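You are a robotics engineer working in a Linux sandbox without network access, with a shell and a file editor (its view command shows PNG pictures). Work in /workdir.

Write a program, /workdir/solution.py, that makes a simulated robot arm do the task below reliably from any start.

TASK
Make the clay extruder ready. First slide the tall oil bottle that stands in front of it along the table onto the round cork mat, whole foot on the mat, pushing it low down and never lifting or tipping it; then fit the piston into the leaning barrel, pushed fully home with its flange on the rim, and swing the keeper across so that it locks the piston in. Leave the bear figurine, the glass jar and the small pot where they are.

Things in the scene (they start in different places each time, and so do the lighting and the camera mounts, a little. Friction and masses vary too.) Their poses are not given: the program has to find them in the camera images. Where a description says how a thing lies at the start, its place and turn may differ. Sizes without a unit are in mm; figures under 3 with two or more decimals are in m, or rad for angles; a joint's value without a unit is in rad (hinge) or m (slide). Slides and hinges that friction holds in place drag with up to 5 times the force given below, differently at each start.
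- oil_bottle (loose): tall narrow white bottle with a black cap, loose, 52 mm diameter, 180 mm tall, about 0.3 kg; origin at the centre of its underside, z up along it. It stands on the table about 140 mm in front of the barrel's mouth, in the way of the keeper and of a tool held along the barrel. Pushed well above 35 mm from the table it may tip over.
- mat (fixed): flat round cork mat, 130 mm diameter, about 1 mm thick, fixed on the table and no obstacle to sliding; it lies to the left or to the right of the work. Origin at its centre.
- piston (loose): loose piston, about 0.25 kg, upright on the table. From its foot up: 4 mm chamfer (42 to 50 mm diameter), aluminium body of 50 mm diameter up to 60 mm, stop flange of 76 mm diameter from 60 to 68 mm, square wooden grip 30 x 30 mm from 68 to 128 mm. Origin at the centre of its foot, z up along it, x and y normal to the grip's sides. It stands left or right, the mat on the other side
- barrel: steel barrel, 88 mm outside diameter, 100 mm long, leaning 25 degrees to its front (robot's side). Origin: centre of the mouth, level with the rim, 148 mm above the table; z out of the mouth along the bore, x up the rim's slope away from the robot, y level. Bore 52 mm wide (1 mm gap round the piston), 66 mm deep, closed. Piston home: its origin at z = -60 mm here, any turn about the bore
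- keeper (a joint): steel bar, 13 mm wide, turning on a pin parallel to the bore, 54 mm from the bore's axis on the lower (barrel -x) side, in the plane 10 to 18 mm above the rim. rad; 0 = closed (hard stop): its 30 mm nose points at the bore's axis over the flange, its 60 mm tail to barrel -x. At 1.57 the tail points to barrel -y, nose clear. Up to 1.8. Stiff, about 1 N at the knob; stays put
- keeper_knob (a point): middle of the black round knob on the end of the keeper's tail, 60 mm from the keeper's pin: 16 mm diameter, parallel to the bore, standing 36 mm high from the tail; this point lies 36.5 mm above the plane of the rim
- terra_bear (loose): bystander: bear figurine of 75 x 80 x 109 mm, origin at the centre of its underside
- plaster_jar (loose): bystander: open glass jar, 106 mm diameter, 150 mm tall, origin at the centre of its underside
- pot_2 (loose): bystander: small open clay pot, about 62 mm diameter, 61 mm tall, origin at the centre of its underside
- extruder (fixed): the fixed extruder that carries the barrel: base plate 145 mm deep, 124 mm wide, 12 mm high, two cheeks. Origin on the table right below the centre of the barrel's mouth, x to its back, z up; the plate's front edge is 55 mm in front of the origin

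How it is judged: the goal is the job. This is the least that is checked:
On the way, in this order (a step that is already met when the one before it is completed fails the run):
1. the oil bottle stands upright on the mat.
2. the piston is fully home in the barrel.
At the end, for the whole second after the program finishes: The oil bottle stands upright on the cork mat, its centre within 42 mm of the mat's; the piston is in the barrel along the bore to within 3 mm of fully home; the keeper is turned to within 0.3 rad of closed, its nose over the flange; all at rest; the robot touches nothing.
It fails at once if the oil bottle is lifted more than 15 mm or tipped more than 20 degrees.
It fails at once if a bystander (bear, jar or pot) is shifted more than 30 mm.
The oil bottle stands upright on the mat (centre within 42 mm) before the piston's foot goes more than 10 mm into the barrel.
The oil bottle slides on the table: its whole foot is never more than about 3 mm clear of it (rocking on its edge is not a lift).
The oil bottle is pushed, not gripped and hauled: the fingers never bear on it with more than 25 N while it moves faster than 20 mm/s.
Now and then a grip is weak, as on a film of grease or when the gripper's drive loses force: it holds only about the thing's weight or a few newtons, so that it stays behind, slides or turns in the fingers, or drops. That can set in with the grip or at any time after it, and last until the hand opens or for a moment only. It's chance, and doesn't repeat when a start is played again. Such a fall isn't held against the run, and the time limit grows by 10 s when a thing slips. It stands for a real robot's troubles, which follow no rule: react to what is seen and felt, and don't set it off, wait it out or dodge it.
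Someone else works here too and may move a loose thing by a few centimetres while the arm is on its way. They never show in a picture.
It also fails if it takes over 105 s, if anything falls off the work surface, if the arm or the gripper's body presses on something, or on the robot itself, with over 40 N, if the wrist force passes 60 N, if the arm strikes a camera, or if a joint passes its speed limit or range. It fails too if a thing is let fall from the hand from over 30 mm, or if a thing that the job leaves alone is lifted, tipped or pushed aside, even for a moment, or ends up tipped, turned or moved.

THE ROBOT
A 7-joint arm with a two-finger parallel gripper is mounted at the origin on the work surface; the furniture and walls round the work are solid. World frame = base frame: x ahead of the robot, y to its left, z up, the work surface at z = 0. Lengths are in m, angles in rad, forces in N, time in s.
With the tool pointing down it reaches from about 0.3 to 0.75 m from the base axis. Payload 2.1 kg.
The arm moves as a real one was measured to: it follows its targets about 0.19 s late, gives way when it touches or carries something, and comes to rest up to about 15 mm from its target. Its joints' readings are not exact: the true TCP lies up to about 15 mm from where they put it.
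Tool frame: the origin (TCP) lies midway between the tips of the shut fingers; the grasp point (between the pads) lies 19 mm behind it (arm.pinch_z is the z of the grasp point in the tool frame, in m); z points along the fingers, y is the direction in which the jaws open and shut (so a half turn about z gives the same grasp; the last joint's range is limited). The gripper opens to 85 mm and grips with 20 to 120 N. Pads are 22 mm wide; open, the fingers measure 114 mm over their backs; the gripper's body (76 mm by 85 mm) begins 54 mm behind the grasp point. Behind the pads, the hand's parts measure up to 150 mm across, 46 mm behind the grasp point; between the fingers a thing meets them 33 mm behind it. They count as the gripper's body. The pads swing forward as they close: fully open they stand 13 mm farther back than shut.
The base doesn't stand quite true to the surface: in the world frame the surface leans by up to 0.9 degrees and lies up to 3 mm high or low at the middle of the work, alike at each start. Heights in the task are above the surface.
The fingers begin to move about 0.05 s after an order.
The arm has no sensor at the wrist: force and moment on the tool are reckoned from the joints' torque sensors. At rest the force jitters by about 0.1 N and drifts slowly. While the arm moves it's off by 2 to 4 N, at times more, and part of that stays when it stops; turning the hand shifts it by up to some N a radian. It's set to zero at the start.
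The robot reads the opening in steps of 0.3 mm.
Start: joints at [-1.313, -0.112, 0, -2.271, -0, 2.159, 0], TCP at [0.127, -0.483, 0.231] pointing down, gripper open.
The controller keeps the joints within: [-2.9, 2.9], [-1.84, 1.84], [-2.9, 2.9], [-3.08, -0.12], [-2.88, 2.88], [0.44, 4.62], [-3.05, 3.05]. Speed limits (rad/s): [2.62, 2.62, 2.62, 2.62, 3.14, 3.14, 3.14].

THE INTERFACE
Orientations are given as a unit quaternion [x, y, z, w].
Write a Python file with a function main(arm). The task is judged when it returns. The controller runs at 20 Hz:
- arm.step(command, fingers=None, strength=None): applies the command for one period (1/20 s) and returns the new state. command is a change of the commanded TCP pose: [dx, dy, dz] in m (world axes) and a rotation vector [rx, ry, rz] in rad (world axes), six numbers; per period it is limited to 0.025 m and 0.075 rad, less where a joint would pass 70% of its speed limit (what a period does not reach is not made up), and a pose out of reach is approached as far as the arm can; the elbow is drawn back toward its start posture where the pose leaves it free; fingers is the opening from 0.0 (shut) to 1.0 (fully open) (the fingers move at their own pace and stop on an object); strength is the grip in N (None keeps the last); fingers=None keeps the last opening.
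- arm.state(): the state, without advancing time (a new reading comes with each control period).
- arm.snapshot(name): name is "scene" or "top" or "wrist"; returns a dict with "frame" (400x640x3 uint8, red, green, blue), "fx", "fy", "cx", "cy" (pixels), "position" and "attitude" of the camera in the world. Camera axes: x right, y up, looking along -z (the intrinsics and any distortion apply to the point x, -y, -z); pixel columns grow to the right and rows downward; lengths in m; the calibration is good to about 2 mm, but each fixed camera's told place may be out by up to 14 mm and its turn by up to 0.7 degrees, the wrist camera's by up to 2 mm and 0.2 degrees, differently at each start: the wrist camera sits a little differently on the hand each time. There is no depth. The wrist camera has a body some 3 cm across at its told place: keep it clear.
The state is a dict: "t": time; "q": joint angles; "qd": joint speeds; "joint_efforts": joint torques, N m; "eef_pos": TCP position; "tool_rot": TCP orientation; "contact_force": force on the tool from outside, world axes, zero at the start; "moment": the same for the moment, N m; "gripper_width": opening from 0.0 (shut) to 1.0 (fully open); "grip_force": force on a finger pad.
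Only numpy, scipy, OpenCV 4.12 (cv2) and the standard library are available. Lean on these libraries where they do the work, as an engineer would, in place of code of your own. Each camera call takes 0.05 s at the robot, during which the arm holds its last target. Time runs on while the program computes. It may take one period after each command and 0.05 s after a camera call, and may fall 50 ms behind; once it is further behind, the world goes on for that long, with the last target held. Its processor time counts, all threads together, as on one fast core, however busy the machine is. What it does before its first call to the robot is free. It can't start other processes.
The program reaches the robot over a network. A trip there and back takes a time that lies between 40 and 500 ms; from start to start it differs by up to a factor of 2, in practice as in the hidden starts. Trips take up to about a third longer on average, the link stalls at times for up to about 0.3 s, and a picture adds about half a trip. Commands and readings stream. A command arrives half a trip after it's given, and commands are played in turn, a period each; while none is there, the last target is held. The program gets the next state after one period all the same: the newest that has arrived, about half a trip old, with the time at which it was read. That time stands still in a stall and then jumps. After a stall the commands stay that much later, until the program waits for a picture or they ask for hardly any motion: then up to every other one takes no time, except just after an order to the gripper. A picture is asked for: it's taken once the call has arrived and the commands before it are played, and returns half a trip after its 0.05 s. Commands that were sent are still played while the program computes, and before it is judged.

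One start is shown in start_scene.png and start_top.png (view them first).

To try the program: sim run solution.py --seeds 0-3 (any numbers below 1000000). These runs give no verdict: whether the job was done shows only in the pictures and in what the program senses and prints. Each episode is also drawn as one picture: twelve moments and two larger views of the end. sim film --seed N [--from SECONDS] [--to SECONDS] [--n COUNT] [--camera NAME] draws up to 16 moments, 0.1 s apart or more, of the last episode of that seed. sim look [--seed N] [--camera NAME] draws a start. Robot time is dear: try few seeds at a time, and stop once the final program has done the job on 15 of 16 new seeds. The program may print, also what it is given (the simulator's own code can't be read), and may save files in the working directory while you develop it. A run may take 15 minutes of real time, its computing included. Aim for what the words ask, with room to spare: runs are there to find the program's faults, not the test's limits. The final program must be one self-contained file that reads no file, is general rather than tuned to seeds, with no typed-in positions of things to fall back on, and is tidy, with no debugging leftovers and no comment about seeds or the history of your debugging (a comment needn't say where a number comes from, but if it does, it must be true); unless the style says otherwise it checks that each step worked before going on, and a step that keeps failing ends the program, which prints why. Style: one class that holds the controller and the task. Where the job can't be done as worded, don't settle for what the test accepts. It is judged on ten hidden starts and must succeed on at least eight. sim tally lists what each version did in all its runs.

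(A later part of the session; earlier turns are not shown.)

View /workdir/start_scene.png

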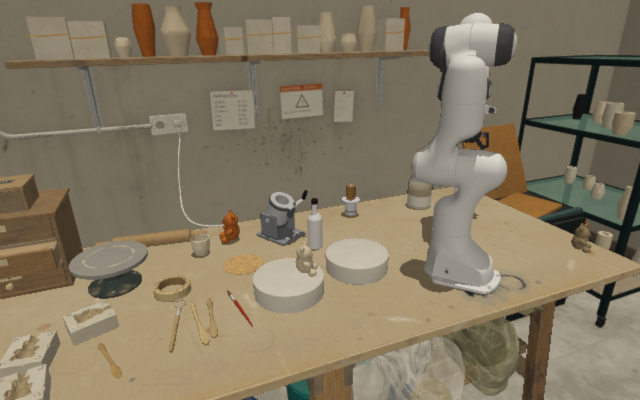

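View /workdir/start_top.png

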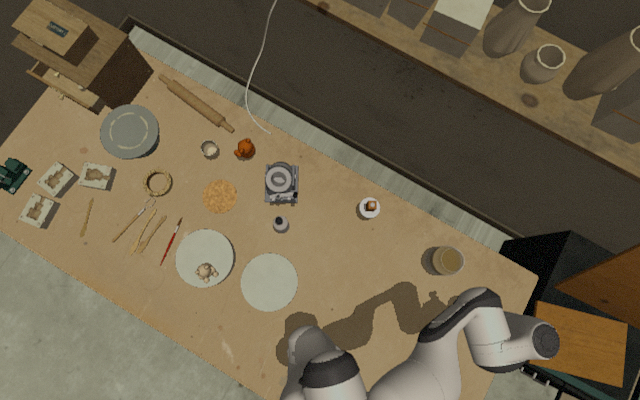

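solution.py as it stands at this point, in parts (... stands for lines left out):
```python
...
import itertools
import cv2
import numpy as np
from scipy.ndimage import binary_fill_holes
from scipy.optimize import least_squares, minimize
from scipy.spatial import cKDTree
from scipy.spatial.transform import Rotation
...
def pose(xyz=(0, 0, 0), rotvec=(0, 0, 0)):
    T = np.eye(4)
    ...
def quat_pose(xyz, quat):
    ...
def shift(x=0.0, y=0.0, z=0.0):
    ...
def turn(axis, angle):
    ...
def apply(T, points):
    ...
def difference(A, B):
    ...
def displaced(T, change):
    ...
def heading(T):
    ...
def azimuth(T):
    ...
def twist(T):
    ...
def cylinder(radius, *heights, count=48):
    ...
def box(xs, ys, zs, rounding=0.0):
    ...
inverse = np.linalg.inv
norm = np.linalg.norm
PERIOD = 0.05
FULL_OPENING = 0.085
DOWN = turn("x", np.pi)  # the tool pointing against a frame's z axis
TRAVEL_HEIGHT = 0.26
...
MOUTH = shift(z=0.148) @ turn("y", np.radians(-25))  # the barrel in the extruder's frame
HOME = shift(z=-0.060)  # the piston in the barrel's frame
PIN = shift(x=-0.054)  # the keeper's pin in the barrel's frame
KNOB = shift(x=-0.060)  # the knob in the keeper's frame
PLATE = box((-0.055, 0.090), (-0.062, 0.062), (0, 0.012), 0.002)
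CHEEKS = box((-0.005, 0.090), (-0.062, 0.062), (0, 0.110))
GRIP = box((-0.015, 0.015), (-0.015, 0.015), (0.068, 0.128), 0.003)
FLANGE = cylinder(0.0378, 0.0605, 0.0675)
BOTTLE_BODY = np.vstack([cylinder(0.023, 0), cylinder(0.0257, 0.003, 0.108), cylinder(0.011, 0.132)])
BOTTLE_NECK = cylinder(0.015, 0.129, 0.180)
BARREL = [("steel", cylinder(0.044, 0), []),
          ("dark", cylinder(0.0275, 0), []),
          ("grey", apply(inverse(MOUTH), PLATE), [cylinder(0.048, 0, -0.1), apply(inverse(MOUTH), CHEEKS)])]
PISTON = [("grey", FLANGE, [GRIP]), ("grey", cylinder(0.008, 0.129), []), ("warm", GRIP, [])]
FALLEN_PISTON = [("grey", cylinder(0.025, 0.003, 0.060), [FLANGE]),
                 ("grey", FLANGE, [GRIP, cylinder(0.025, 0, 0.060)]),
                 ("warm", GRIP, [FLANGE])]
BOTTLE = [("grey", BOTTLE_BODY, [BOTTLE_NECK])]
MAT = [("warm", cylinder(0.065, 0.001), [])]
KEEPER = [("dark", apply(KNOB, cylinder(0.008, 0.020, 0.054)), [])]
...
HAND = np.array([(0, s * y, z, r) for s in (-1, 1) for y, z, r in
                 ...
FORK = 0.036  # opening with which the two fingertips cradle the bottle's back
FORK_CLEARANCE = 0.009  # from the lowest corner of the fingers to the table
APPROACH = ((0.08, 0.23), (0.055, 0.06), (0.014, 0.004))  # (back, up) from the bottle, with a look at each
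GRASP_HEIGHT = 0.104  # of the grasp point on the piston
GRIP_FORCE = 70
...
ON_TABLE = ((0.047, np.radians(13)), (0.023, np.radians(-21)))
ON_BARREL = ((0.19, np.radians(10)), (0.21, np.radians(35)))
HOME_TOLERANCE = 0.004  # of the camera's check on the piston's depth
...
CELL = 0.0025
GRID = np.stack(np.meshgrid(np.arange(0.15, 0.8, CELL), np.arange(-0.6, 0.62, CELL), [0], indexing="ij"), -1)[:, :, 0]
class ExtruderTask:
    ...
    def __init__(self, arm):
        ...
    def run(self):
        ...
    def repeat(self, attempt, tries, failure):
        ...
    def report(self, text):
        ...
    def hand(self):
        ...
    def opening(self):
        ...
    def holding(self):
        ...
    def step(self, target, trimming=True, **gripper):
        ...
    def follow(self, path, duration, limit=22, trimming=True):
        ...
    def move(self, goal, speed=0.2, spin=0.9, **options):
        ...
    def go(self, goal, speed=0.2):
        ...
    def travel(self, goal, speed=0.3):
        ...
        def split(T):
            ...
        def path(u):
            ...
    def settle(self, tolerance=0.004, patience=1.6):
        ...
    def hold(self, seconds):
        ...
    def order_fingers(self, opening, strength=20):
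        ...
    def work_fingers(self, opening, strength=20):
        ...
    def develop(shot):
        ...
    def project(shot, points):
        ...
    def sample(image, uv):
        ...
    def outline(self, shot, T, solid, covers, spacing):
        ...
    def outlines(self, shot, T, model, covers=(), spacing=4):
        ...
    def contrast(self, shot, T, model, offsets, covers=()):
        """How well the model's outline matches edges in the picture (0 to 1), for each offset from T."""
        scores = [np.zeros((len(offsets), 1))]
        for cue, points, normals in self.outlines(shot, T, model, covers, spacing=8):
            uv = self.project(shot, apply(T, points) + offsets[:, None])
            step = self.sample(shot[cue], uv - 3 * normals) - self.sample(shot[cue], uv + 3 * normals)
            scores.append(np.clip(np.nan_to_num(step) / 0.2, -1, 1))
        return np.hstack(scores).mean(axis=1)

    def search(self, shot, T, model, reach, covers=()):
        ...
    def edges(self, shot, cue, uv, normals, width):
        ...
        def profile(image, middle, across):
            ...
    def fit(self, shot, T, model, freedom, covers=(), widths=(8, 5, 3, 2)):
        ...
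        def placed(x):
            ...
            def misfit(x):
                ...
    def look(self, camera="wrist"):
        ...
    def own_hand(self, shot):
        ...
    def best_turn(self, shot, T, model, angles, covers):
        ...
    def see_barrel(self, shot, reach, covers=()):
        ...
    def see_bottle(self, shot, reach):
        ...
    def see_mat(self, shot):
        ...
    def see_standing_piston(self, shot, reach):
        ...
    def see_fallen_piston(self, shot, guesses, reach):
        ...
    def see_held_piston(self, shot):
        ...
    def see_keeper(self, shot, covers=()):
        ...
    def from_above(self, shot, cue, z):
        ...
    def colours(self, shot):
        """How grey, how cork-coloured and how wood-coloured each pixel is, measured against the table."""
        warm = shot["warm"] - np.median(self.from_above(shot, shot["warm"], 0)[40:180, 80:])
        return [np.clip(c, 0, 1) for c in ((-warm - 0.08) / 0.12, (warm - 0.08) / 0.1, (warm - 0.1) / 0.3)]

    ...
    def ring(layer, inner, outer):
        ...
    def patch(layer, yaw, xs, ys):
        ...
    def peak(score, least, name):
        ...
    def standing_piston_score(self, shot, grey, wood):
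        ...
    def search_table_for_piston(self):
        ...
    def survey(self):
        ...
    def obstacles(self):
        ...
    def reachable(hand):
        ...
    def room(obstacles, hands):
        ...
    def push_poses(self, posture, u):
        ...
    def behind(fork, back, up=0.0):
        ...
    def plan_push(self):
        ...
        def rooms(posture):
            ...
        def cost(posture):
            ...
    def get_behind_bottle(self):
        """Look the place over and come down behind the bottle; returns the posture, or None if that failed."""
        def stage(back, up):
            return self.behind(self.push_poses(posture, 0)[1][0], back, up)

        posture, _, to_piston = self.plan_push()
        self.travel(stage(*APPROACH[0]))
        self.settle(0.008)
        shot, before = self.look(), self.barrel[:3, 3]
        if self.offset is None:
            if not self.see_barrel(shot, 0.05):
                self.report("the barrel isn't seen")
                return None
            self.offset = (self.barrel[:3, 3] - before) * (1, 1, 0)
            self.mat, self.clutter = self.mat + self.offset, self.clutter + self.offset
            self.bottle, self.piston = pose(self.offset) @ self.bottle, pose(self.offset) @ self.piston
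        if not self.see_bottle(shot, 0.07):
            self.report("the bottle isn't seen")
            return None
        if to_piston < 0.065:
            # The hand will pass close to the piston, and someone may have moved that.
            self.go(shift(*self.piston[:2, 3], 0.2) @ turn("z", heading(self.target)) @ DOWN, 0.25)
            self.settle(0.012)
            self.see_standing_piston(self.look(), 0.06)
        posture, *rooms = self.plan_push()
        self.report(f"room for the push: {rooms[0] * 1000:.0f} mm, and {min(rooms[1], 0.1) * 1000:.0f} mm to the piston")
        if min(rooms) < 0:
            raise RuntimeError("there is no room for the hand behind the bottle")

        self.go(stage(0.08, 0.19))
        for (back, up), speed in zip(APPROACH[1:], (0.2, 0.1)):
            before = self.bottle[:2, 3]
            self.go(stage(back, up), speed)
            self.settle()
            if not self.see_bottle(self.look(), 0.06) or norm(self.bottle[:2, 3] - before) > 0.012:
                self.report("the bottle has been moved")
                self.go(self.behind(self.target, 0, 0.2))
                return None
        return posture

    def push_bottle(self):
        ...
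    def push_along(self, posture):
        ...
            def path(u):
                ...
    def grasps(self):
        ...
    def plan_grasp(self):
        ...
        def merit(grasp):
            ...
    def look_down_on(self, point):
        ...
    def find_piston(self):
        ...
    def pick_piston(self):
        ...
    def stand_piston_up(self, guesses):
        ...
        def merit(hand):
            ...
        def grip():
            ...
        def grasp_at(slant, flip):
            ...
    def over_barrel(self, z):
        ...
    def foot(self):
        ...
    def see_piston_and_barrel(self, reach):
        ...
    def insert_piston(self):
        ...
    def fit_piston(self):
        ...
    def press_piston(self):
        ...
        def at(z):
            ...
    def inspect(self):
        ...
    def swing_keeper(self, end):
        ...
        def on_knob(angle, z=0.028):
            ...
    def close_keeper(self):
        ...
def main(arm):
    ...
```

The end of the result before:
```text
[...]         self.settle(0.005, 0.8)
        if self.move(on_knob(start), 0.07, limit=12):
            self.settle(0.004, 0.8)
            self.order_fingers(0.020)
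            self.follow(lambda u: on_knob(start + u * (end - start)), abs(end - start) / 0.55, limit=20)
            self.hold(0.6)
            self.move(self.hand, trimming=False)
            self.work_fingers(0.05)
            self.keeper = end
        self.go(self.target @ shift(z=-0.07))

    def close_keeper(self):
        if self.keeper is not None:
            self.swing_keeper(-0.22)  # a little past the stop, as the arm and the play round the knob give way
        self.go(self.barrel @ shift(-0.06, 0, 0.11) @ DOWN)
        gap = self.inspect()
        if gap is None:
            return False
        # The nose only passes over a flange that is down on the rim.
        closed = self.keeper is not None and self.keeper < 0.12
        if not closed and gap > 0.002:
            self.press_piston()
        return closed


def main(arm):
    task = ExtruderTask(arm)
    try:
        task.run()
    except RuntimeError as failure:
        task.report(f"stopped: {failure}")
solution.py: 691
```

```bash
cd /workdir; python3 - <<'E'
s=open('solution.py').read()
L=s.split('\n');print(L[690])
s=s.replace('''        warm = shot["warm"] - np.median(self.from_above(shot, shot["warm"], 0)[40:180, 80:])
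''','''        table = np.median(self.from_above(shot, shot["warm"], 0)[40:180, 80:])  # the middle is mostly bare
        warm = shot["warm"] - table
''')
s=s.replace('''        self.report(f"room for the push: {rooms[0] * 1000:.0f} mm, and {min(rooms[1], 0.1) * 1000:.0f} mm to the piston")''','''        self.report(f"the push leaves the hand {min(rooms) * 1000:.0f} mm of room")''')
s=s.replace("matches edges in the picture (0 to 1)","matches edges in the picture (at most 1)")
open('solution.py','w').write(s)
E
awk 'length>120{print FILENAME": "FNR}' solution.py; wc -l solution.py
cat >> drop_tail.py <<'E'
_D2=Dev
class Dev(_D2):
    once=False
    def work_fingers(s,opening,strength=20):
        if opening==0 and int(abs(s.shots[1]['position'][0])*1e6)%10000==4597:
            WHEN[:]=[10**6]
            if not s.once: s.once=True;opening=.031;print('WEAK')
        super().work_fingers(opening,strength)
E
cat solution.py dev_tail.py drop_tail.py > drop.py; sim run drop.py --seeds 0,4
```

```text
        self.report(f"room for the push: {rooms[0] * 1000:.0f} mm, and {min(rooms[1], 0.1) * 1000:.0f} mm to the piston")
1017 solution.py
seed 0: ran (72.13 s, 1.11 s of it while the program computed)
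  peaks (forces smoothed over 0.04 s; joint_speed as a share of its limit): {'wrist_N': 19.44, 'joint_speed': 0.33}
  printed:
      0.7 s  found the extruder at [ 0.59  -0.033], the bottle at [0.458 0.007], the mat at [ 0.445 -0.24 ] and the piston at [0.55  0.342]
      5.0 s  the push leaves the hand 32 mm of room
     22.1 s  the bottle stands 6 mm from the middle of the mat
    WEAK
     35.6 s  the grasp did not hold
     58.8 s  the piston is -2.0 mm from home and the keeper is at 1.71 rad
     70.6 s  the piston is 0.7 mm from home and the keeper is at -0.01 rad
     70.6 s  done: bottle on the mat, piston home, keeper closed
    key 4597
seed 4: stopped at 105.01 s: out of time (105.01 s, 1.72 s of it while the program computed)
  peaks (forces smoothed over 0.04 s; joint_speed as a share of its limit): {'wrist_N': 19.41, 'joint_speed': 0.61}
  printed:
      0.7 s  found the extruder at [ 0.578 -0.005], the bottle at [0.443 0.017], the mat at [0.545 0.372] and the piston at [ 0.463 -0.18 ]
      7.1 s  the push leaves the hand 32 mm of room
     27.0 s  the bottle stands 4 mm from the middle of the mat
    DROP at 41.6417 [ 0.52888317 -0.08584827  0.29460468]
     43.2 s  the piston slipped out of the hand
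     45.6 s  the piston isn't seen in the bore
     48.7 s  the piston lies at [0.368 0.02 ]
     96.1 s  the piston is -1.8 mm from home and the keeper is at 1.58 rad
seed 0 drawn, picture: /workdir/pics/film_27_0.png
seed 4 drawn, picture: /workdir/pics/film_27_4.png
2 run
```

```bash
cd /workdir; sed -n 322,705p solution.py
```

```text
        scores = [np.zeros((len(offsets), 1))]
        for cue, points, normals in self.outlines(shot, T, model, covers, spacing=8):
            uv = self.project(shot, apply(T, points) + offsets[:, None])
            step = self.sample(shot[cue], uv - 3 * normals) - self.sample(shot[cue], uv + 3 * normals)
            scores.append(np.clip(np.nan_to_num(step) / 0.2, -1, 1))
        return np.hstack(scores).mean(axis=1)

    def search(self, shot, T, model, reach, covers=()):
        """Slide the model over the table, up to `reach` from T, to where it matches best."""
        pitch = 3 * norm(T[:3, 3] - shot["camera"][:3, 3]) / shot["fx"]
        steps = np.arange(-reach, reach + pitch, pitch)
        offsets = np.array(list(itertools.product(steps, steps, [0])))
        return pose(offsets[np.argmax(self.contrast(shot, T, model, offsets, covers))]) @ T

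    def edges(self, shot, cue, uv, normals, width):
        """The strongest edge within `width` pixels of each point, and whether there is one."""
        def profile(image, middle, across):
            return self.sample(image, middle[:, None] + across[:, None] * normals[:, None])

        across = np.arange(-width - 1, width + 1.1, 0.5)
        values = profile(shot[cue], uv, across)
        step = np.nan_to_num(values[:, :-4] - values[:, 4:])
        rough = uv + across[2 + np.argmax(step, axis=1), None] * normals
        # Logarithmic cues draw an edge toward its darker side, so it is centred in plain colour.
        across = np.arange(-2.5, 2.6, 0.5)
        rgb = profile(shot["rgb"], rough, across)
        red, blue = rgb[..., 0], rgb[..., 2]
        plain = blue if cue in ("steel", "dark") else red * blue[:, :1] - blue * red[:, :1]
        slope = np.nan_to_num(np.diff(plain, axis=1)) * (1 if cue in ("grey", "dark") else -1)
        weight = np.maximum(slope, 1e-3) ** 3
        centre = weight @ (across[1:] - 0.25) / weight.sum(axis=1)
        return rough + centre[:, None] * normals, step.max(axis=1) > 0.06

    def fit(self, shot, T, model, freedom, covers=(), widths=(8, 5, 3, 2)):
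        """Draw the model onto the picture's edges. Returns its pose and the share of the outline that matches.

        `freedom` is how far the pose may be off, along and about the model's own axes.
        """
        x, share = np.zeros(6), 0.0

        def placed(x):
            return T @ pose(x[:3] * freedom[:3], x[3:] * freedom[3:])

        for width in widths:
            found, total = [], 0
            for cue, points, normals in self.outlines(shot, placed(x), model, covers):
                edges, clear = self.edges(shot, cue, self.project(shot, apply(placed(x), points)), normals, width)
                found.append(np.c_[points, normals, edges][clear])
                total += len(points)
            if sum(map(len, found)) < 15:
                return T, 0.0
            points, normals, edges = np.hsplit(np.vstack(found), [3, 5])

            def misfit(x):
                return np.r_[np.sum((self.project(shot, apply(placed(x), points)) - edges) * normals, axis=1), x]

            result = least_squares(misfit, x, loss="cauchy", f_scale=0.25 * width, max_nfev=8)
            x, share = result.x, np.sum(np.abs(result.fun[:-6]) < 1.5) / total
        return placed(x), share

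    def look(self, camera="wrist"):
        shot = self.develop(self.arm.snapshot(camera))
        self.state = self.arm.state()
        if camera == "wrist":
            if self.mount is None:
                self.mount = inverse(self.hand) @ shot["camera"]
            shot["hand"] = shot["camera"] @ inverse(self.mount)
        return shot

    def own_hand(self, shot):
        """The parts of the hand that hide things from the wrist camera, as solids in the world."""
        gap, tip = self.opening / 2, -0.013 * (self.opening / FULL_OPENING) ** 2
        finger = box((-0.011, 0.011), (gap, gap + 0.012), (tip - 0.04, tip))
        links = box((-0.016, 0.016), (gap + 0.002, 0.07), (-0.09, tip - 0.04))
        body = box((-0.032, 0.032), (-0.043, 0.043), (-0.12, -0.078))
        return [apply(shot["hand"], s) for s in (body, finger, links, finger * [1, -1, 1], links * [1, -1, 1])]

    def best_turn(self, shot, T, model, angles, covers):
        """The turn about T's z axis at which the model matches best."""
        return max(angles, key=lambda a: self.contrast(shot, T @ turn("z", a), model, np.zeros((1, 3)), covers)[0])

    def see_barrel(self, shot, reach, covers=()):
        """Update the barrel's pose; returns whether it was seen."""
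        covers = [*self.own_hand(shot), *covers]
        T = self.search(shot, self.barrel, BARREL[:2], reach, covers)
        T, share = self.fit(shot, T, BARREL[::2], [0.01, 0.01, 0.01, 0.02, 0.02, 0.05], covers)
        if share > 0.6:
            self.barrel = T
        return share > 0.6

    def see_bottle(self, shot, reach):
        covers = self.own_hand(shot)
        T = self.search(shot, self.bottle, BOTTLE, reach, covers)
        T, share = self.fit(shot, T, BOTTLE, [0.01, 0.01, 0.01, 0.01, 0.01, 0], covers, widths=(12, 6, 3, 2))
        if share > 0.6:
            self.bottle = T
        return share > 0.6

    def see_mat(self, shot):
        covers = self.own_hand(shot) + [apply(self.bottle, s) for s in (BOTTLE_BODY, BOTTLE_NECK)]
        T = self.search(shot, shift(*self.mat[:2], self.bottle[2, 3]), MAT, 0.03, covers)
        T, share = self.fit(shot, T, MAT, [0.02, 0.02, 0.002, 0, 0, 0], covers)
        if share > 0.6:
            self.mat = T[:3, 3]
        return share > 0.6

    def see_standing_piston(self, shot, reach):
        covers = self.own_hand(shot)
        T = self.search(shot, self.piston, PISTON[:2], reach, covers)
        T = T @ turn("z", self.best_turn(shot, T, PISTON[2:], np.radians(np.arange(-45, 45, 5)), covers))
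        T, share = self.fit(shot, T, PISTON, [0.01, 0.01, 0.01, 0.02, 0.02, 0.2], covers)
        if share > 0.7:
            self.piston = T
        return share > 0.7

    def see_fallen_piston(self, shot, guesses, reach):
        """Update the pose of the fallen piston from whichever guess leads to the best match."""
        covers, fits = self.own_hand(shot), []
        for T in guesses:
            T = self.search(shot, T, FALLEN_PISTON, reach, covers)
            T = T @ turn("z", self.best_turn(shot, T, FALLEN_PISTON[2:], np.radians(np.arange(-45, 45, 10)), covers))
            T, share = self.fit(shot, T, FALLEN_PISTON, [0.02, 0.02, 0.02, 0.1, 0.1, 0.2], covers, (16, 10, 6, 3, 2))
            # Against the steel of the extruder only the grip stands out, so it counts for half.
            _, grip_share = self.fit(shot, T, FALLEN_PISTON[2:], np.zeros(6), covers, (2,))
            fits.append((T, (share + grip_share) / 2))
        T, share = max(fits, key=lambda fit: fit[1])
        if share > 0.62:
            self.piston = T
        return share > 0.62

    def see_held_piston(self, shot):
        """Update the piston's pose in the hand, where it may have slid or turned; returns whether it is there."""
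        if not self.holding:
            return False
        hand = shot["hand"]
        expected, pivot = hand @ self.held, hand @ shift(z=self.arm.pinch_z)
        slides = np.array([hand[:3, :3] @ (x, 0, z) for x in np.arange(-0.006, 0.007, 0.002)
                           for z in np.arange(-0.008, 0.036, 0.002)])
        turned = [pivot @ turn("y", a) @ inverse(pivot) @ expected for a in np.radians(np.arange(-18, 19, 3))]
        scores = np.array([self.contrast(shot, guess, PISTON, slides) for guess in turned])
        i, j = np.unravel_index(np.argmax(scores), scores.shape)
        T = pose(slides[j]) @ turned[i]
        model = [("grey", FLANGE, [GRIP, *(apply(inverse(T), s) for s in self.own_hand(shot))]), *PISTON[1:]]
        T, share = self.fit(shot, T, model, [0.01, 0.01, 0.01, 0.05, 0.05, 0.05], widths=(8, 4, 2))
        if share < 0.5:
            return False
        # The turn about the jaws' axis is seen poorly from here, so a small change of it isn't believed.
        pitch = difference(T, expected)[3:] @ hand[:3, 1]
        if abs(pitch) < np.radians(2.5):
            T = pivot @ turn("y", -pitch) @ inverse(pivot) @ T
            T, _ = self.fit(shot, T, model, [0.01, 0.01, 0.01, 0, 0, 0], widths=(3, 2))
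        self.held = inverse(hand) @ T
        return True

    def see_keeper(self, shot, covers=()):
        """The keeper's angle, or None if its knob isn't seen."""
        covers = [*self.own_hand(shot), *covers]
        pin = self.barrel @ PIN
        angle = self.best_turn(shot, pin, KEEPER, np.arange(-0.04, 1.9, 0.04), covers)
        T, share = self.fit(shot, pin @ turn("z", angle), KEEPER, [0.001, 0.001, 0.001, 0, 0, 0.1], covers, (4, 2))
        return heading(inverse(pin) @ T) if share > 0.5 else None

    # ---------------------------------------------------------------- layout

    def from_above(self, shot, cue, z):
        """A cue of the top picture laid out on the grid, for things at height z."""
        return np.nan_to_num(self.sample(cue, self.project(shot, GRID + (0, 0, z))))

    def colours(self, shot):
        """How grey, how cork-coloured and how wood-coloured each pixel is, measured against the table."""
        table = np.median(self.from_above(shot, shot["warm"], 0)[40:180, 80:])  # the middle is mostly bare
        warm = shot["warm"] - table
        return [np.clip(c, 0, 1) for c in ((-warm - 0.08) / 0.12, (warm - 0.08) / 0.1, (warm - 0.1) / 0.3)]

    @staticmethod
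    def ring(layer, inner, outer):
        """The layer's mean over a ring round each cell."""
        n = int(outer / CELL) + 1
        radius = np.hypot(*np.mgrid[-n:n + 1, -n:n + 1]) * CELL
        kernel = np.float32((radius >= inner) & (radius <= outer))
        return cv2.filter2D(layer, -1, kernel / kernel.sum())

    @staticmethod
    def patch(layer, yaw, xs, ys):
        """The layer's mean over a rectangle, turned by `yaw`, at each cell; `ys` is mirrored to both sides."""
        x, y = np.tensordot(turn("z", -yaw)[:2, :2], np.mgrid[-52:53, -52:53] * CELL, 1)
        kernel = np.float32((x >= xs[0]) & (x <= xs[1]) & (abs(y) >= ys[0]) & (abs(y) <= ys[1]))
        return cv2.filter2D(layer, -1, kernel / kernel.sum())

    @staticmethod
    def peak(score, least, name):
        if score.max() < least:
            raise RuntimeError(f"the {name} can't be found in the top picture")
        return GRID[np.unravel_index(np.argmax(score), score.shape)]

    def standing_piston_score(self, shot, grey, wood):
        flange = self.from_above(shot, grey, 0.066)
        return np.minimum(self.ring(flange, 0.026, 0.037) - self.ring(flange, 0.041, 0.050),
                          1.5 * self.ring(self.from_above(shot, wood, 0.11), 0, 0.018))

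    def search_table_for_piston(self):
        """Find a piston that got away, in the top picture; returns the poses it may have if it has fallen over."""
        self.travel(turn("z", -1.0) @ shift(0.38, 0, 0.3) @ DOWN, 0.4)
        shot = self.look("top")
        grey, _, wood = self.colours(shot)
        cv2.fillConvexPoly(wood, np.int32(self.project(shot, self.mat - self.offset + cylinder(0.075, 0))), 0)
        standing = self.standing_piston_score(shot, grey, wood)
        grey, wood = self.from_above(shot, grey, 0.035), self.from_above(shot, wood, 0.035)
        yaws = np.radians(np.arange(0, 360, 12))
        lying = [np.minimum(self.patch(grey, yaw, (-0.09, -0.04), (0, 0.024)),
                            self.patch(wood, yaw, (-0.02, 0.02), (0, 0.013))
                            - self.patch(wood, yaw, (-0.03, 0.03), (0.026, 0.04))) for yaw in yaws]
        best = np.argmax(np.max(lying, axis=(1, 2)))
        if standing.max() > min(0.6, lying[best].max()):
            self.piston = pose(self.peak(standing, 0.4, "piston") + self.offset)
            return []
        grip = self.peak(lying[best], 0.4, "piston") + (0, 0, 0.035)
        self.report(f"the piston lies at {grip[:2].round(3)}")
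        ray = (grip - shot["position"]) / (grip - shot["position"])[2]
        rests = ON_TABLE
        if norm((grip + self.offset - self.barrel[:3, 3])[:2]) < 0.13:
            rests += ON_BARREL
        table = self.offset + (0, 0, self.bottle[2, 3])
        return [pose(grip + (z - grip[2]) * ray + table, (0, 0, yaws[best])) @ turn("y", np.pi / 2 - slope)
                @ shift(z=-GRASP_HEIGHT) for z, slope in rests]

    def survey(self):
        """Find the things, and everything else that stands on the table, in the top picture."""
        self.look()  # with the arm at rest, this tells how the wrist camera is mounted
        shot = self.look("top")
        grey, cork, wood = self.colours(shot)
        layer = self.from_above(shot, cork, 0)
        self.mat = self.peak(self.ring(layer, 0.040, 0.063) - self.ring(layer, 0.068, 0.080), 0.6, "mat")
        self.piston = pose(self.peak(self.standing_piston_score(shot, grey, wood), 0.35, "piston"))

        layer = self.from_above(shot, grey, 0.012)
        yaws, scores = np.radians(np.arange(-30, 31, 3)), []
        for yaw in yaws:
            x, y = np.tensordot(turn("z", -yaw)[:2, :2], np.mgrid[-45:46, -45:46] * CELL, 1)
            outside = np.max([-0.055 - x, x - 0.090, abs(y) - 0.062], axis=0)
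            plate, border = (outside < 0) & (outside > -0.03), (outside > 0) & (outside < 0.015) & (x < 0.04)
            scores.append(cv2.filter2D(layer, -1, np.float32(plate / plate.sum() - border / border.sum())))
        best = np.argmax(np.max(scores, axis=(1, 2)))
        extruder = pose(self.peak(scores[best], 0.7, "extruder"), (0, 0, yaws[best]))
        self.barrel = extruder @ MOUTH

        layer = self.from_above(shot, grey, 0.08)
        in_front = norm(GRID - apply(extruder, (-0.14, 0, 0)), axis=-1) < 0.08
        self.bottle = pose(self.peak((self.ring(layer, 0, 0.026) - self.ring(layer, 0.034, 0.044)) * in_front,
                                     0.5, "bottle"))

        # The rest: grey slabs are low; what stands on them and what is coloured counts as tall.
        low = grey > 0.5
        tall = cv2.morphologyEx(np.uint8((binary_fill_holes(low) & ~low) | (wood > 0.9)), cv2.MORPH_OPEN,
                                np.ones((4, 4)))
        cv2.fillConvexPoly(tall, np.int32(self.project(shot, self.mat + cylinder(0.08, 0))), 0)
        known = ((self.piston[:3, 3], 0.06), (self.bottle[:3, 3], 0.06), (apply(extruder, (0.02, 0, 0)), 0.125))
        unknown = np.all([norm(GRID - centre, axis=-1) > radius for centre, radius in known], axis=0)
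        clutter = []
        for mask, heights in ((low, (0.03, 0.055)), (tall, (0.07, 0.10, 0.13, 0.16))):
            taken = (self.from_above(shot, np.float32(mask), np.mean(heights)) > 0.5) & unknown
            clutter += [GRID[::3, ::3][taken[::3, ::3]] + (0, 0, z) for z in heights]
        self.clutter = np.vstack(clutter)
        self.report(f"found the extruder at {extruder[:2, 3].round(3)}, the bottle at {self.bottle[:2, 3].round(3)}, "
                    f"the mat at {self.mat[:2].round(3)} and the piston at {self.piston[:2, 3].round(3)}")

    def obstacles(self):
        """Points on the extruder and on the clutter."""
        plate = list(itertools.product(np.linspace(-0.055, 0.09, 15), np.linspace(-0.062, 0.062, 13), [0.012]))
        extruder = [apply(inverse(MOUTH), plate), cylinder(0.046, *np.linspace(-0.1, 0, 8), count=24),
                    apply(inverse(MOUTH), [(x, y, 0.11) for x in np.linspace(0, 0.09, 7) for y in (-0.06, 0.06)]),
                    apply(PIN, cylinder(0.01, -0.03, 0, 0.02, count=8))]
        for angle in (1.45, 1.8):
            extruder.append(apply(PIN @ turn("z", angle) @ KNOB, cylinder(0.008, 0.01, 0.03, 0.055, count=8)))
        return np.vstack([self.clutter, apply(self.barrel, np.vstack(extruder))])

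    @staticmethod
    def reachable(hand):
        """Whether the arm can take the pose well within its joints' ranges."""
        wrist = apply(hand, (0, 0, -0.28))
        return abs(twist(hand)) < np.radians(150) and norm(wrist[:2]) > 0.27 and norm(wrist - (0, 0, 0.333)) < 0.745

    @staticmethod
    def room(obstacles, hands):
        """The least distance of the hand, at any of the poses, from a tree of points."""
        spheres = np.array([apply(hand, HAND[:, :3]) for hand in hands])
        return (obstacles.query(spheres, distance_upper_bound=0.15)[0] - HAND[:, 3]).min()

    # ---------------------------------------------------------------- the bottle

    def push_poses(self, posture, u):
        """The bottle's places and the hand's poses at the fractions u of the push to the mat.

        The posture holds, counted toward the extruder: by how much the path sets out aside of the
        straight line, by how much the hand is turned against the path at first and at last, the
        hand's roll, and then its tilt from the vertical.
        """
        swerve, first_skew, last_skew, roll, tilt = posture
        u = np.atleast_1d(u)[:, None]
        start, line = self.bottle[:3, 3], (self.mat - self.bottle[:3, 3]) * (1, 1, 0)
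        inward = -np.sign(line[1])
        via = apply(turn("z", inward * swerve), 0.35 * line)
        places = start + 2 * u * (1 - u) * via + u ** 2 * line
        tangent = (1 - 2 * u) * via + u * line
        yaw = np.arctan2(tangent[:, 1:2], tangent[:, :1]) + inward * (first_skew + u * (last_skew - first_skew))

        tool = turn("x", -inward * roll) @ turn("y", -tilt) @ turn("z", np.pi) @ DOWN
        front_corners = apply(tool, (-0.011, 0, -0.002))
        lowest = apply(tool, box((-0.011, 0.011), (-FORK / 2 - 0.008, FORK / 2 + 0.008), (-0.01, -0.002)))[:, 2].min()
        standoff = np.sqrt(0.026 ** 2 - (FORK / 2 * np.cos(roll)) ** 2)
        frames = np.tile(np.eye(4), (len(u), 1, 1))
        frames[:, :3, :3], frames[:, :3, 3] = Rotation.from_euler("z", yaw).as_matrix(), places
        return places, frames @ shift(-standoff - front_corners[0], -front_corners[1], FORK_CLEARANCE - lowest) @ tool

    @staticmethod
    def behind(fork, back, up=0.0):
        """The fork drawn back from the bottle and raised."""
        ahead = np.cross(fork[:3, 1], (0, 0, 1))
        return pose((0, 0, up) - back * ahead / norm(ahead)) @ fork

    def plan_push(self):
        """The plainest posture that keeps well clear of everything, and its room from fixed things and the piston."""
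        fixed = cKDTree(self.obstacles())
        piston = cKDTree(apply(self.piston, np.vstack([FLANGE, cylinder(0.02, 0.09, 0.11, 0.128, count=16)])))

        def rooms(posture):
            places, hands = self.push_poses(posture, np.linspace(0, 1, 20))
            hands = [self.behind(hands[0], *stage) for stage in APPROACH] + list(hands)
            if not all(map(self.reachable, hands[::2])):
                return -1.0, -1.0
            bottle_room = fixed.query(places + (0, 0, 0.012))[0].min() - 0.026
            return min(self.room(fixed, hands), bottle_room), self.room(piston, hands)

        def cost(posture):
            effort = np.square(posture - np.radians((0, 0, 0, 0, 43))) @ (0.010, 0.030, 0.020, 0.100, 0.100)
            to_fixed, to_piston = rooms(posture)
            return effort - min(to_fixed, 0.032) - 0.3 * min(to_piston, 0.06) - min(to_piston, to_fixed, 0.02)

        guesses = np.radians(list(itertools.product((-24, -12, 0, 12), (0, 12, 22), (0, -15), (0, 8), (43, 38))))
        guess = min(guesses, key=cost)
        bounds = np.radians([(-32, 28), (-10, 25), (-20, 15), (-8, 13), (36, 48)])
        options = dict(maxfev=120, initial_simplex=np.vstack([guess, guess - 0.08 * np.eye(5)]))
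        posture = minimize(cost, guess, method="Nelder-Mead", bounds=bounds, options=options).x
        return posture, *rooms(posture)

    def get_behind_bottle(self):
        """Look the place over and come down behind the bottle; returns the posture, or None if that failed."""
        def stage(back, up):
            return self.behind(self.push_poses(posture, 0)[1][0], back, up)

        posture, _, to_piston = self.plan_push()
        self.travel(stage(*APPROACH[0]))
        self.settle(0.008)
        shot, before = self.look(), self.barrel[:3, 3]
        if self.offset is None:
            if not self.see_barrel(shot, 0.05):
                self.report("the barrel isn't seen")
                return None
            self.offset = (self.barrel[:3, 3] - before) * (1, 1, 0)
            self.mat, self.clutter = self.mat + self.offset, self.clutter + self.offset
            self.bottle, self.piston = pose(self.offset) @ self.bottle, pose(self.offset) @ self.piston
        if not self.see_bottle(shot, 0.07):
            self.report("the bottle isn't seen")
            return None
        if to_piston < 0.065:
            # The hand will pass close to the piston, and someone may have moved that.
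            self.go(shift(*self.piston[:2, 3], 0.2) @ turn("z", heading(self.target)) @ DOWN, 0.25)
            self.settle(0.012)
            self.see_standing_piston(self.look(), 0.06)
        posture, *rooms = self.plan_push()
        self.report(f"the push leaves the hand {min(rooms) * 1000:.0f} mm of room")
        if min(rooms) < 0:
            raise RuntimeError("there is no room for the hand behind the bottle")

        self.go(stage(0.08, 0.19))
        for (back, up), speed in zip(APPROACH[1:], (0.2, 0.1)):
            before = self.bottle[:2, 3]
            self.go(stage(back, up), speed)
            self.settle()
            if not self.see_bottle(self.look(), 0.06) or norm(self.bottle[:2, 3] - before) > 0.012:
                self.report("the bottle has been moved")
                self.go(self.behind(self.target, 0, 0.2))
                return None
        return posture
```

```bash
cd /workdir; sed -i 's/if not self.see_barrel(shot, 0.05):/if not self.see_barrel(shot, 0.06):/' solution.py; sim run solution.py --seeds 100-107 | grep -v "found the"
```

```text
seed 100: ran (62.22 s, 1.06 s of it while the program computed)
  peaks (forces smoothed over 0.04 s; joint_speed as a share of its limit): {'wrist_N': 13.0, 'joint_speed': 0.39}
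  printed:
      7.6 s  the push leaves the hand 32 mm of room
     24.3 s  the bottle stands 5 mm from the middle of the mat
     49.7 s  the piston is -0.2 mm from home and the keeper is at 1.63 rad
     60.8 s  the piston is 0.7 mm from home and the keeper is at -0.01 rad
     60.8 s  done: bottle on the mat, piston home, keeper closed
seed 101: ran (62.58 s, 1.0 s of it while the program computed)
  peaks (forces smoothed over 0.04 s; joint_speed as a share of its limit): {'wrist_N': 15.58, 'joint_speed': 0.29}
  printed:
      4.9 s  the push leaves the hand 32 mm of room
     23.7 s  the bottle stands 2 mm from the middle of the mat
     50.0 s  the piston is -1.1 mm from home and the keeper is at 1.62 rad
     61.1 s  the piston is 0.3 mm from home and the keeper is at 0.01 rad
     61.1 s  done: bottle on the mat, piston home, keeper closed
seed 102: ran (56.75 s, 0.93 s of it while the program computed)
  peaks (forces smoothed over 0.04 s; joint_speed as a share of its limit): {'wrist_N': 14.23, 'joint_speed': 0.48}; upsets: ['piston was moved 26 mm at 22.3 s']
  printed:
      4.6 s  the push leaves the hand 32 mm of room
     18.9 s  the bottle stands 4 mm from the middle of the mat
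     44.5 s  the piston is -0.9 mm from home and the keeper is at 1.47 rad
     55.3 s  the piston is 1.7 mm from home and the keeper is at -0.03 rad
     55.3 s  done: bottle on the mat, piston home, keeper closed
seed 103: ran (60.6 s, 1.02 s of it while the program computed)
  peaks (forces smoothed over 0.04 s; joint_speed as a share of its limit): {'wrist_N': 13.66, 'joint_speed': 0.3}; upsets: ['piston was moved 18 mm at 25.5 s']
  printed:
      4.3 s  the push leaves the hand 32 mm of room
     22.4 s  the bottle stands 4 mm from the middle of the mat
     48.1 s  the piston is -1.1 mm from home and the keeper is at 1.48 rad
     59.2 s  the piston is 0.7 mm from home and the keeper is at 0.00 rad
     59.2 s  done: bottle on the mat, piston home, keeper closed
seed 104: ran (58.12 s, 1.03 s of it while the program computed)
  peaks (forces smoothed over 0.04 s; joint_speed as a share of its limit): {'wrist_N': 22.65, 'joint_speed': 0.36}
  printed:
      4.1 s  the push leaves the hand 32 mm of room
     19.9 s  the bottle stands 4 mm from the middle of the mat
     45.9 s  the piston is -0.8 mm from home and the keeper is at 1.50 rad
     56.7 s  the piston is 1.0 mm from home and the keeper is at 0.01 rad
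     56.7 s  done: bottle on the mat, piston home, keeper closed
seed 105: ran (68.36 s, 1.09 s of it while the program computed)
  peaks (forces smoothed over 0.04 s; joint_speed as a share of its limit): {'wrist_N': 13.76, 'joint_speed': 0.33}; upsets: ['piston was moved 29 mm at 7.5 s']
  printed:
      8.2 s  the push leaves the hand 32 mm of room
     28.2 s  the bottle stands 9 mm from the middle of the mat
     55.8 s  the piston is -1.7 mm from home and the keeper is at 1.63 rad
     66.9 s  the piston is 1.1 mm from home and the keeper is at -0.00 rad
     66.9 s  done: bottle on the mat, piston home, keeper closed
seed 106: ran (64.38 s, 1.02 s of it while the program computed)
  peaks (forces smoothed over 0.04 s; joint_speed as a share of its limit): {'wrist_N': 15.55, 'joint_speed': 0.38}
  printed:
      6.2 s  the push leaves the hand 32 mm of room
     25.1 s  the bottle stands 2 mm from the middle of the mat
     51.6 s  the piston is -0.2 mm from home and the keeper is at 1.64 rad
     63.0 s  the piston is 0.8 mm from home and the keeper is at -0.00 rad
     63.0 s  done: bottle on the mat, piston home, keeper closed
seed 107: ran (66.0 s, 0.97 s of it while the program computed)
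  peaks (forces smoothed over 0.04 s; joint_speed as a share of its limit): {'wrist_N': 14.89, 'joint_speed': 0.28}
  printed:
      4.4 s  the push leaves the hand 32 mm of room
     23.1 s  the bottle stands 5 mm from the middle of the mat
     51.9 s  the piston is -1.0 mm from home and the keeper is at 1.69 rad
     64.6 s  the piston is 0.6 mm from home and the keeper is at -0.00 rad
     64.6 s  done: bottle on the mat, piston home, keeper closed
seed 100 drawn, picture: /workdir/pics/film_35_100.png
seed 101 drawn, picture: /workdir/pics/film_35_101.png
seed 102 drawn, picture: /workdir/pics/film_35_102.png
seed 103 drawn, picture: /workdir/pics/film_35_103.png
seed 104 drawn, picture: /workdir/pics/film_35_104.png
seed 105 drawn, picture: /workdir/pics/film_35_105.png
seed 106 drawn, picture: /workdir/pics/film_35_106.png
seed 107 drawn, picture: /workdir/pics/film_35_107.png
8 run
```

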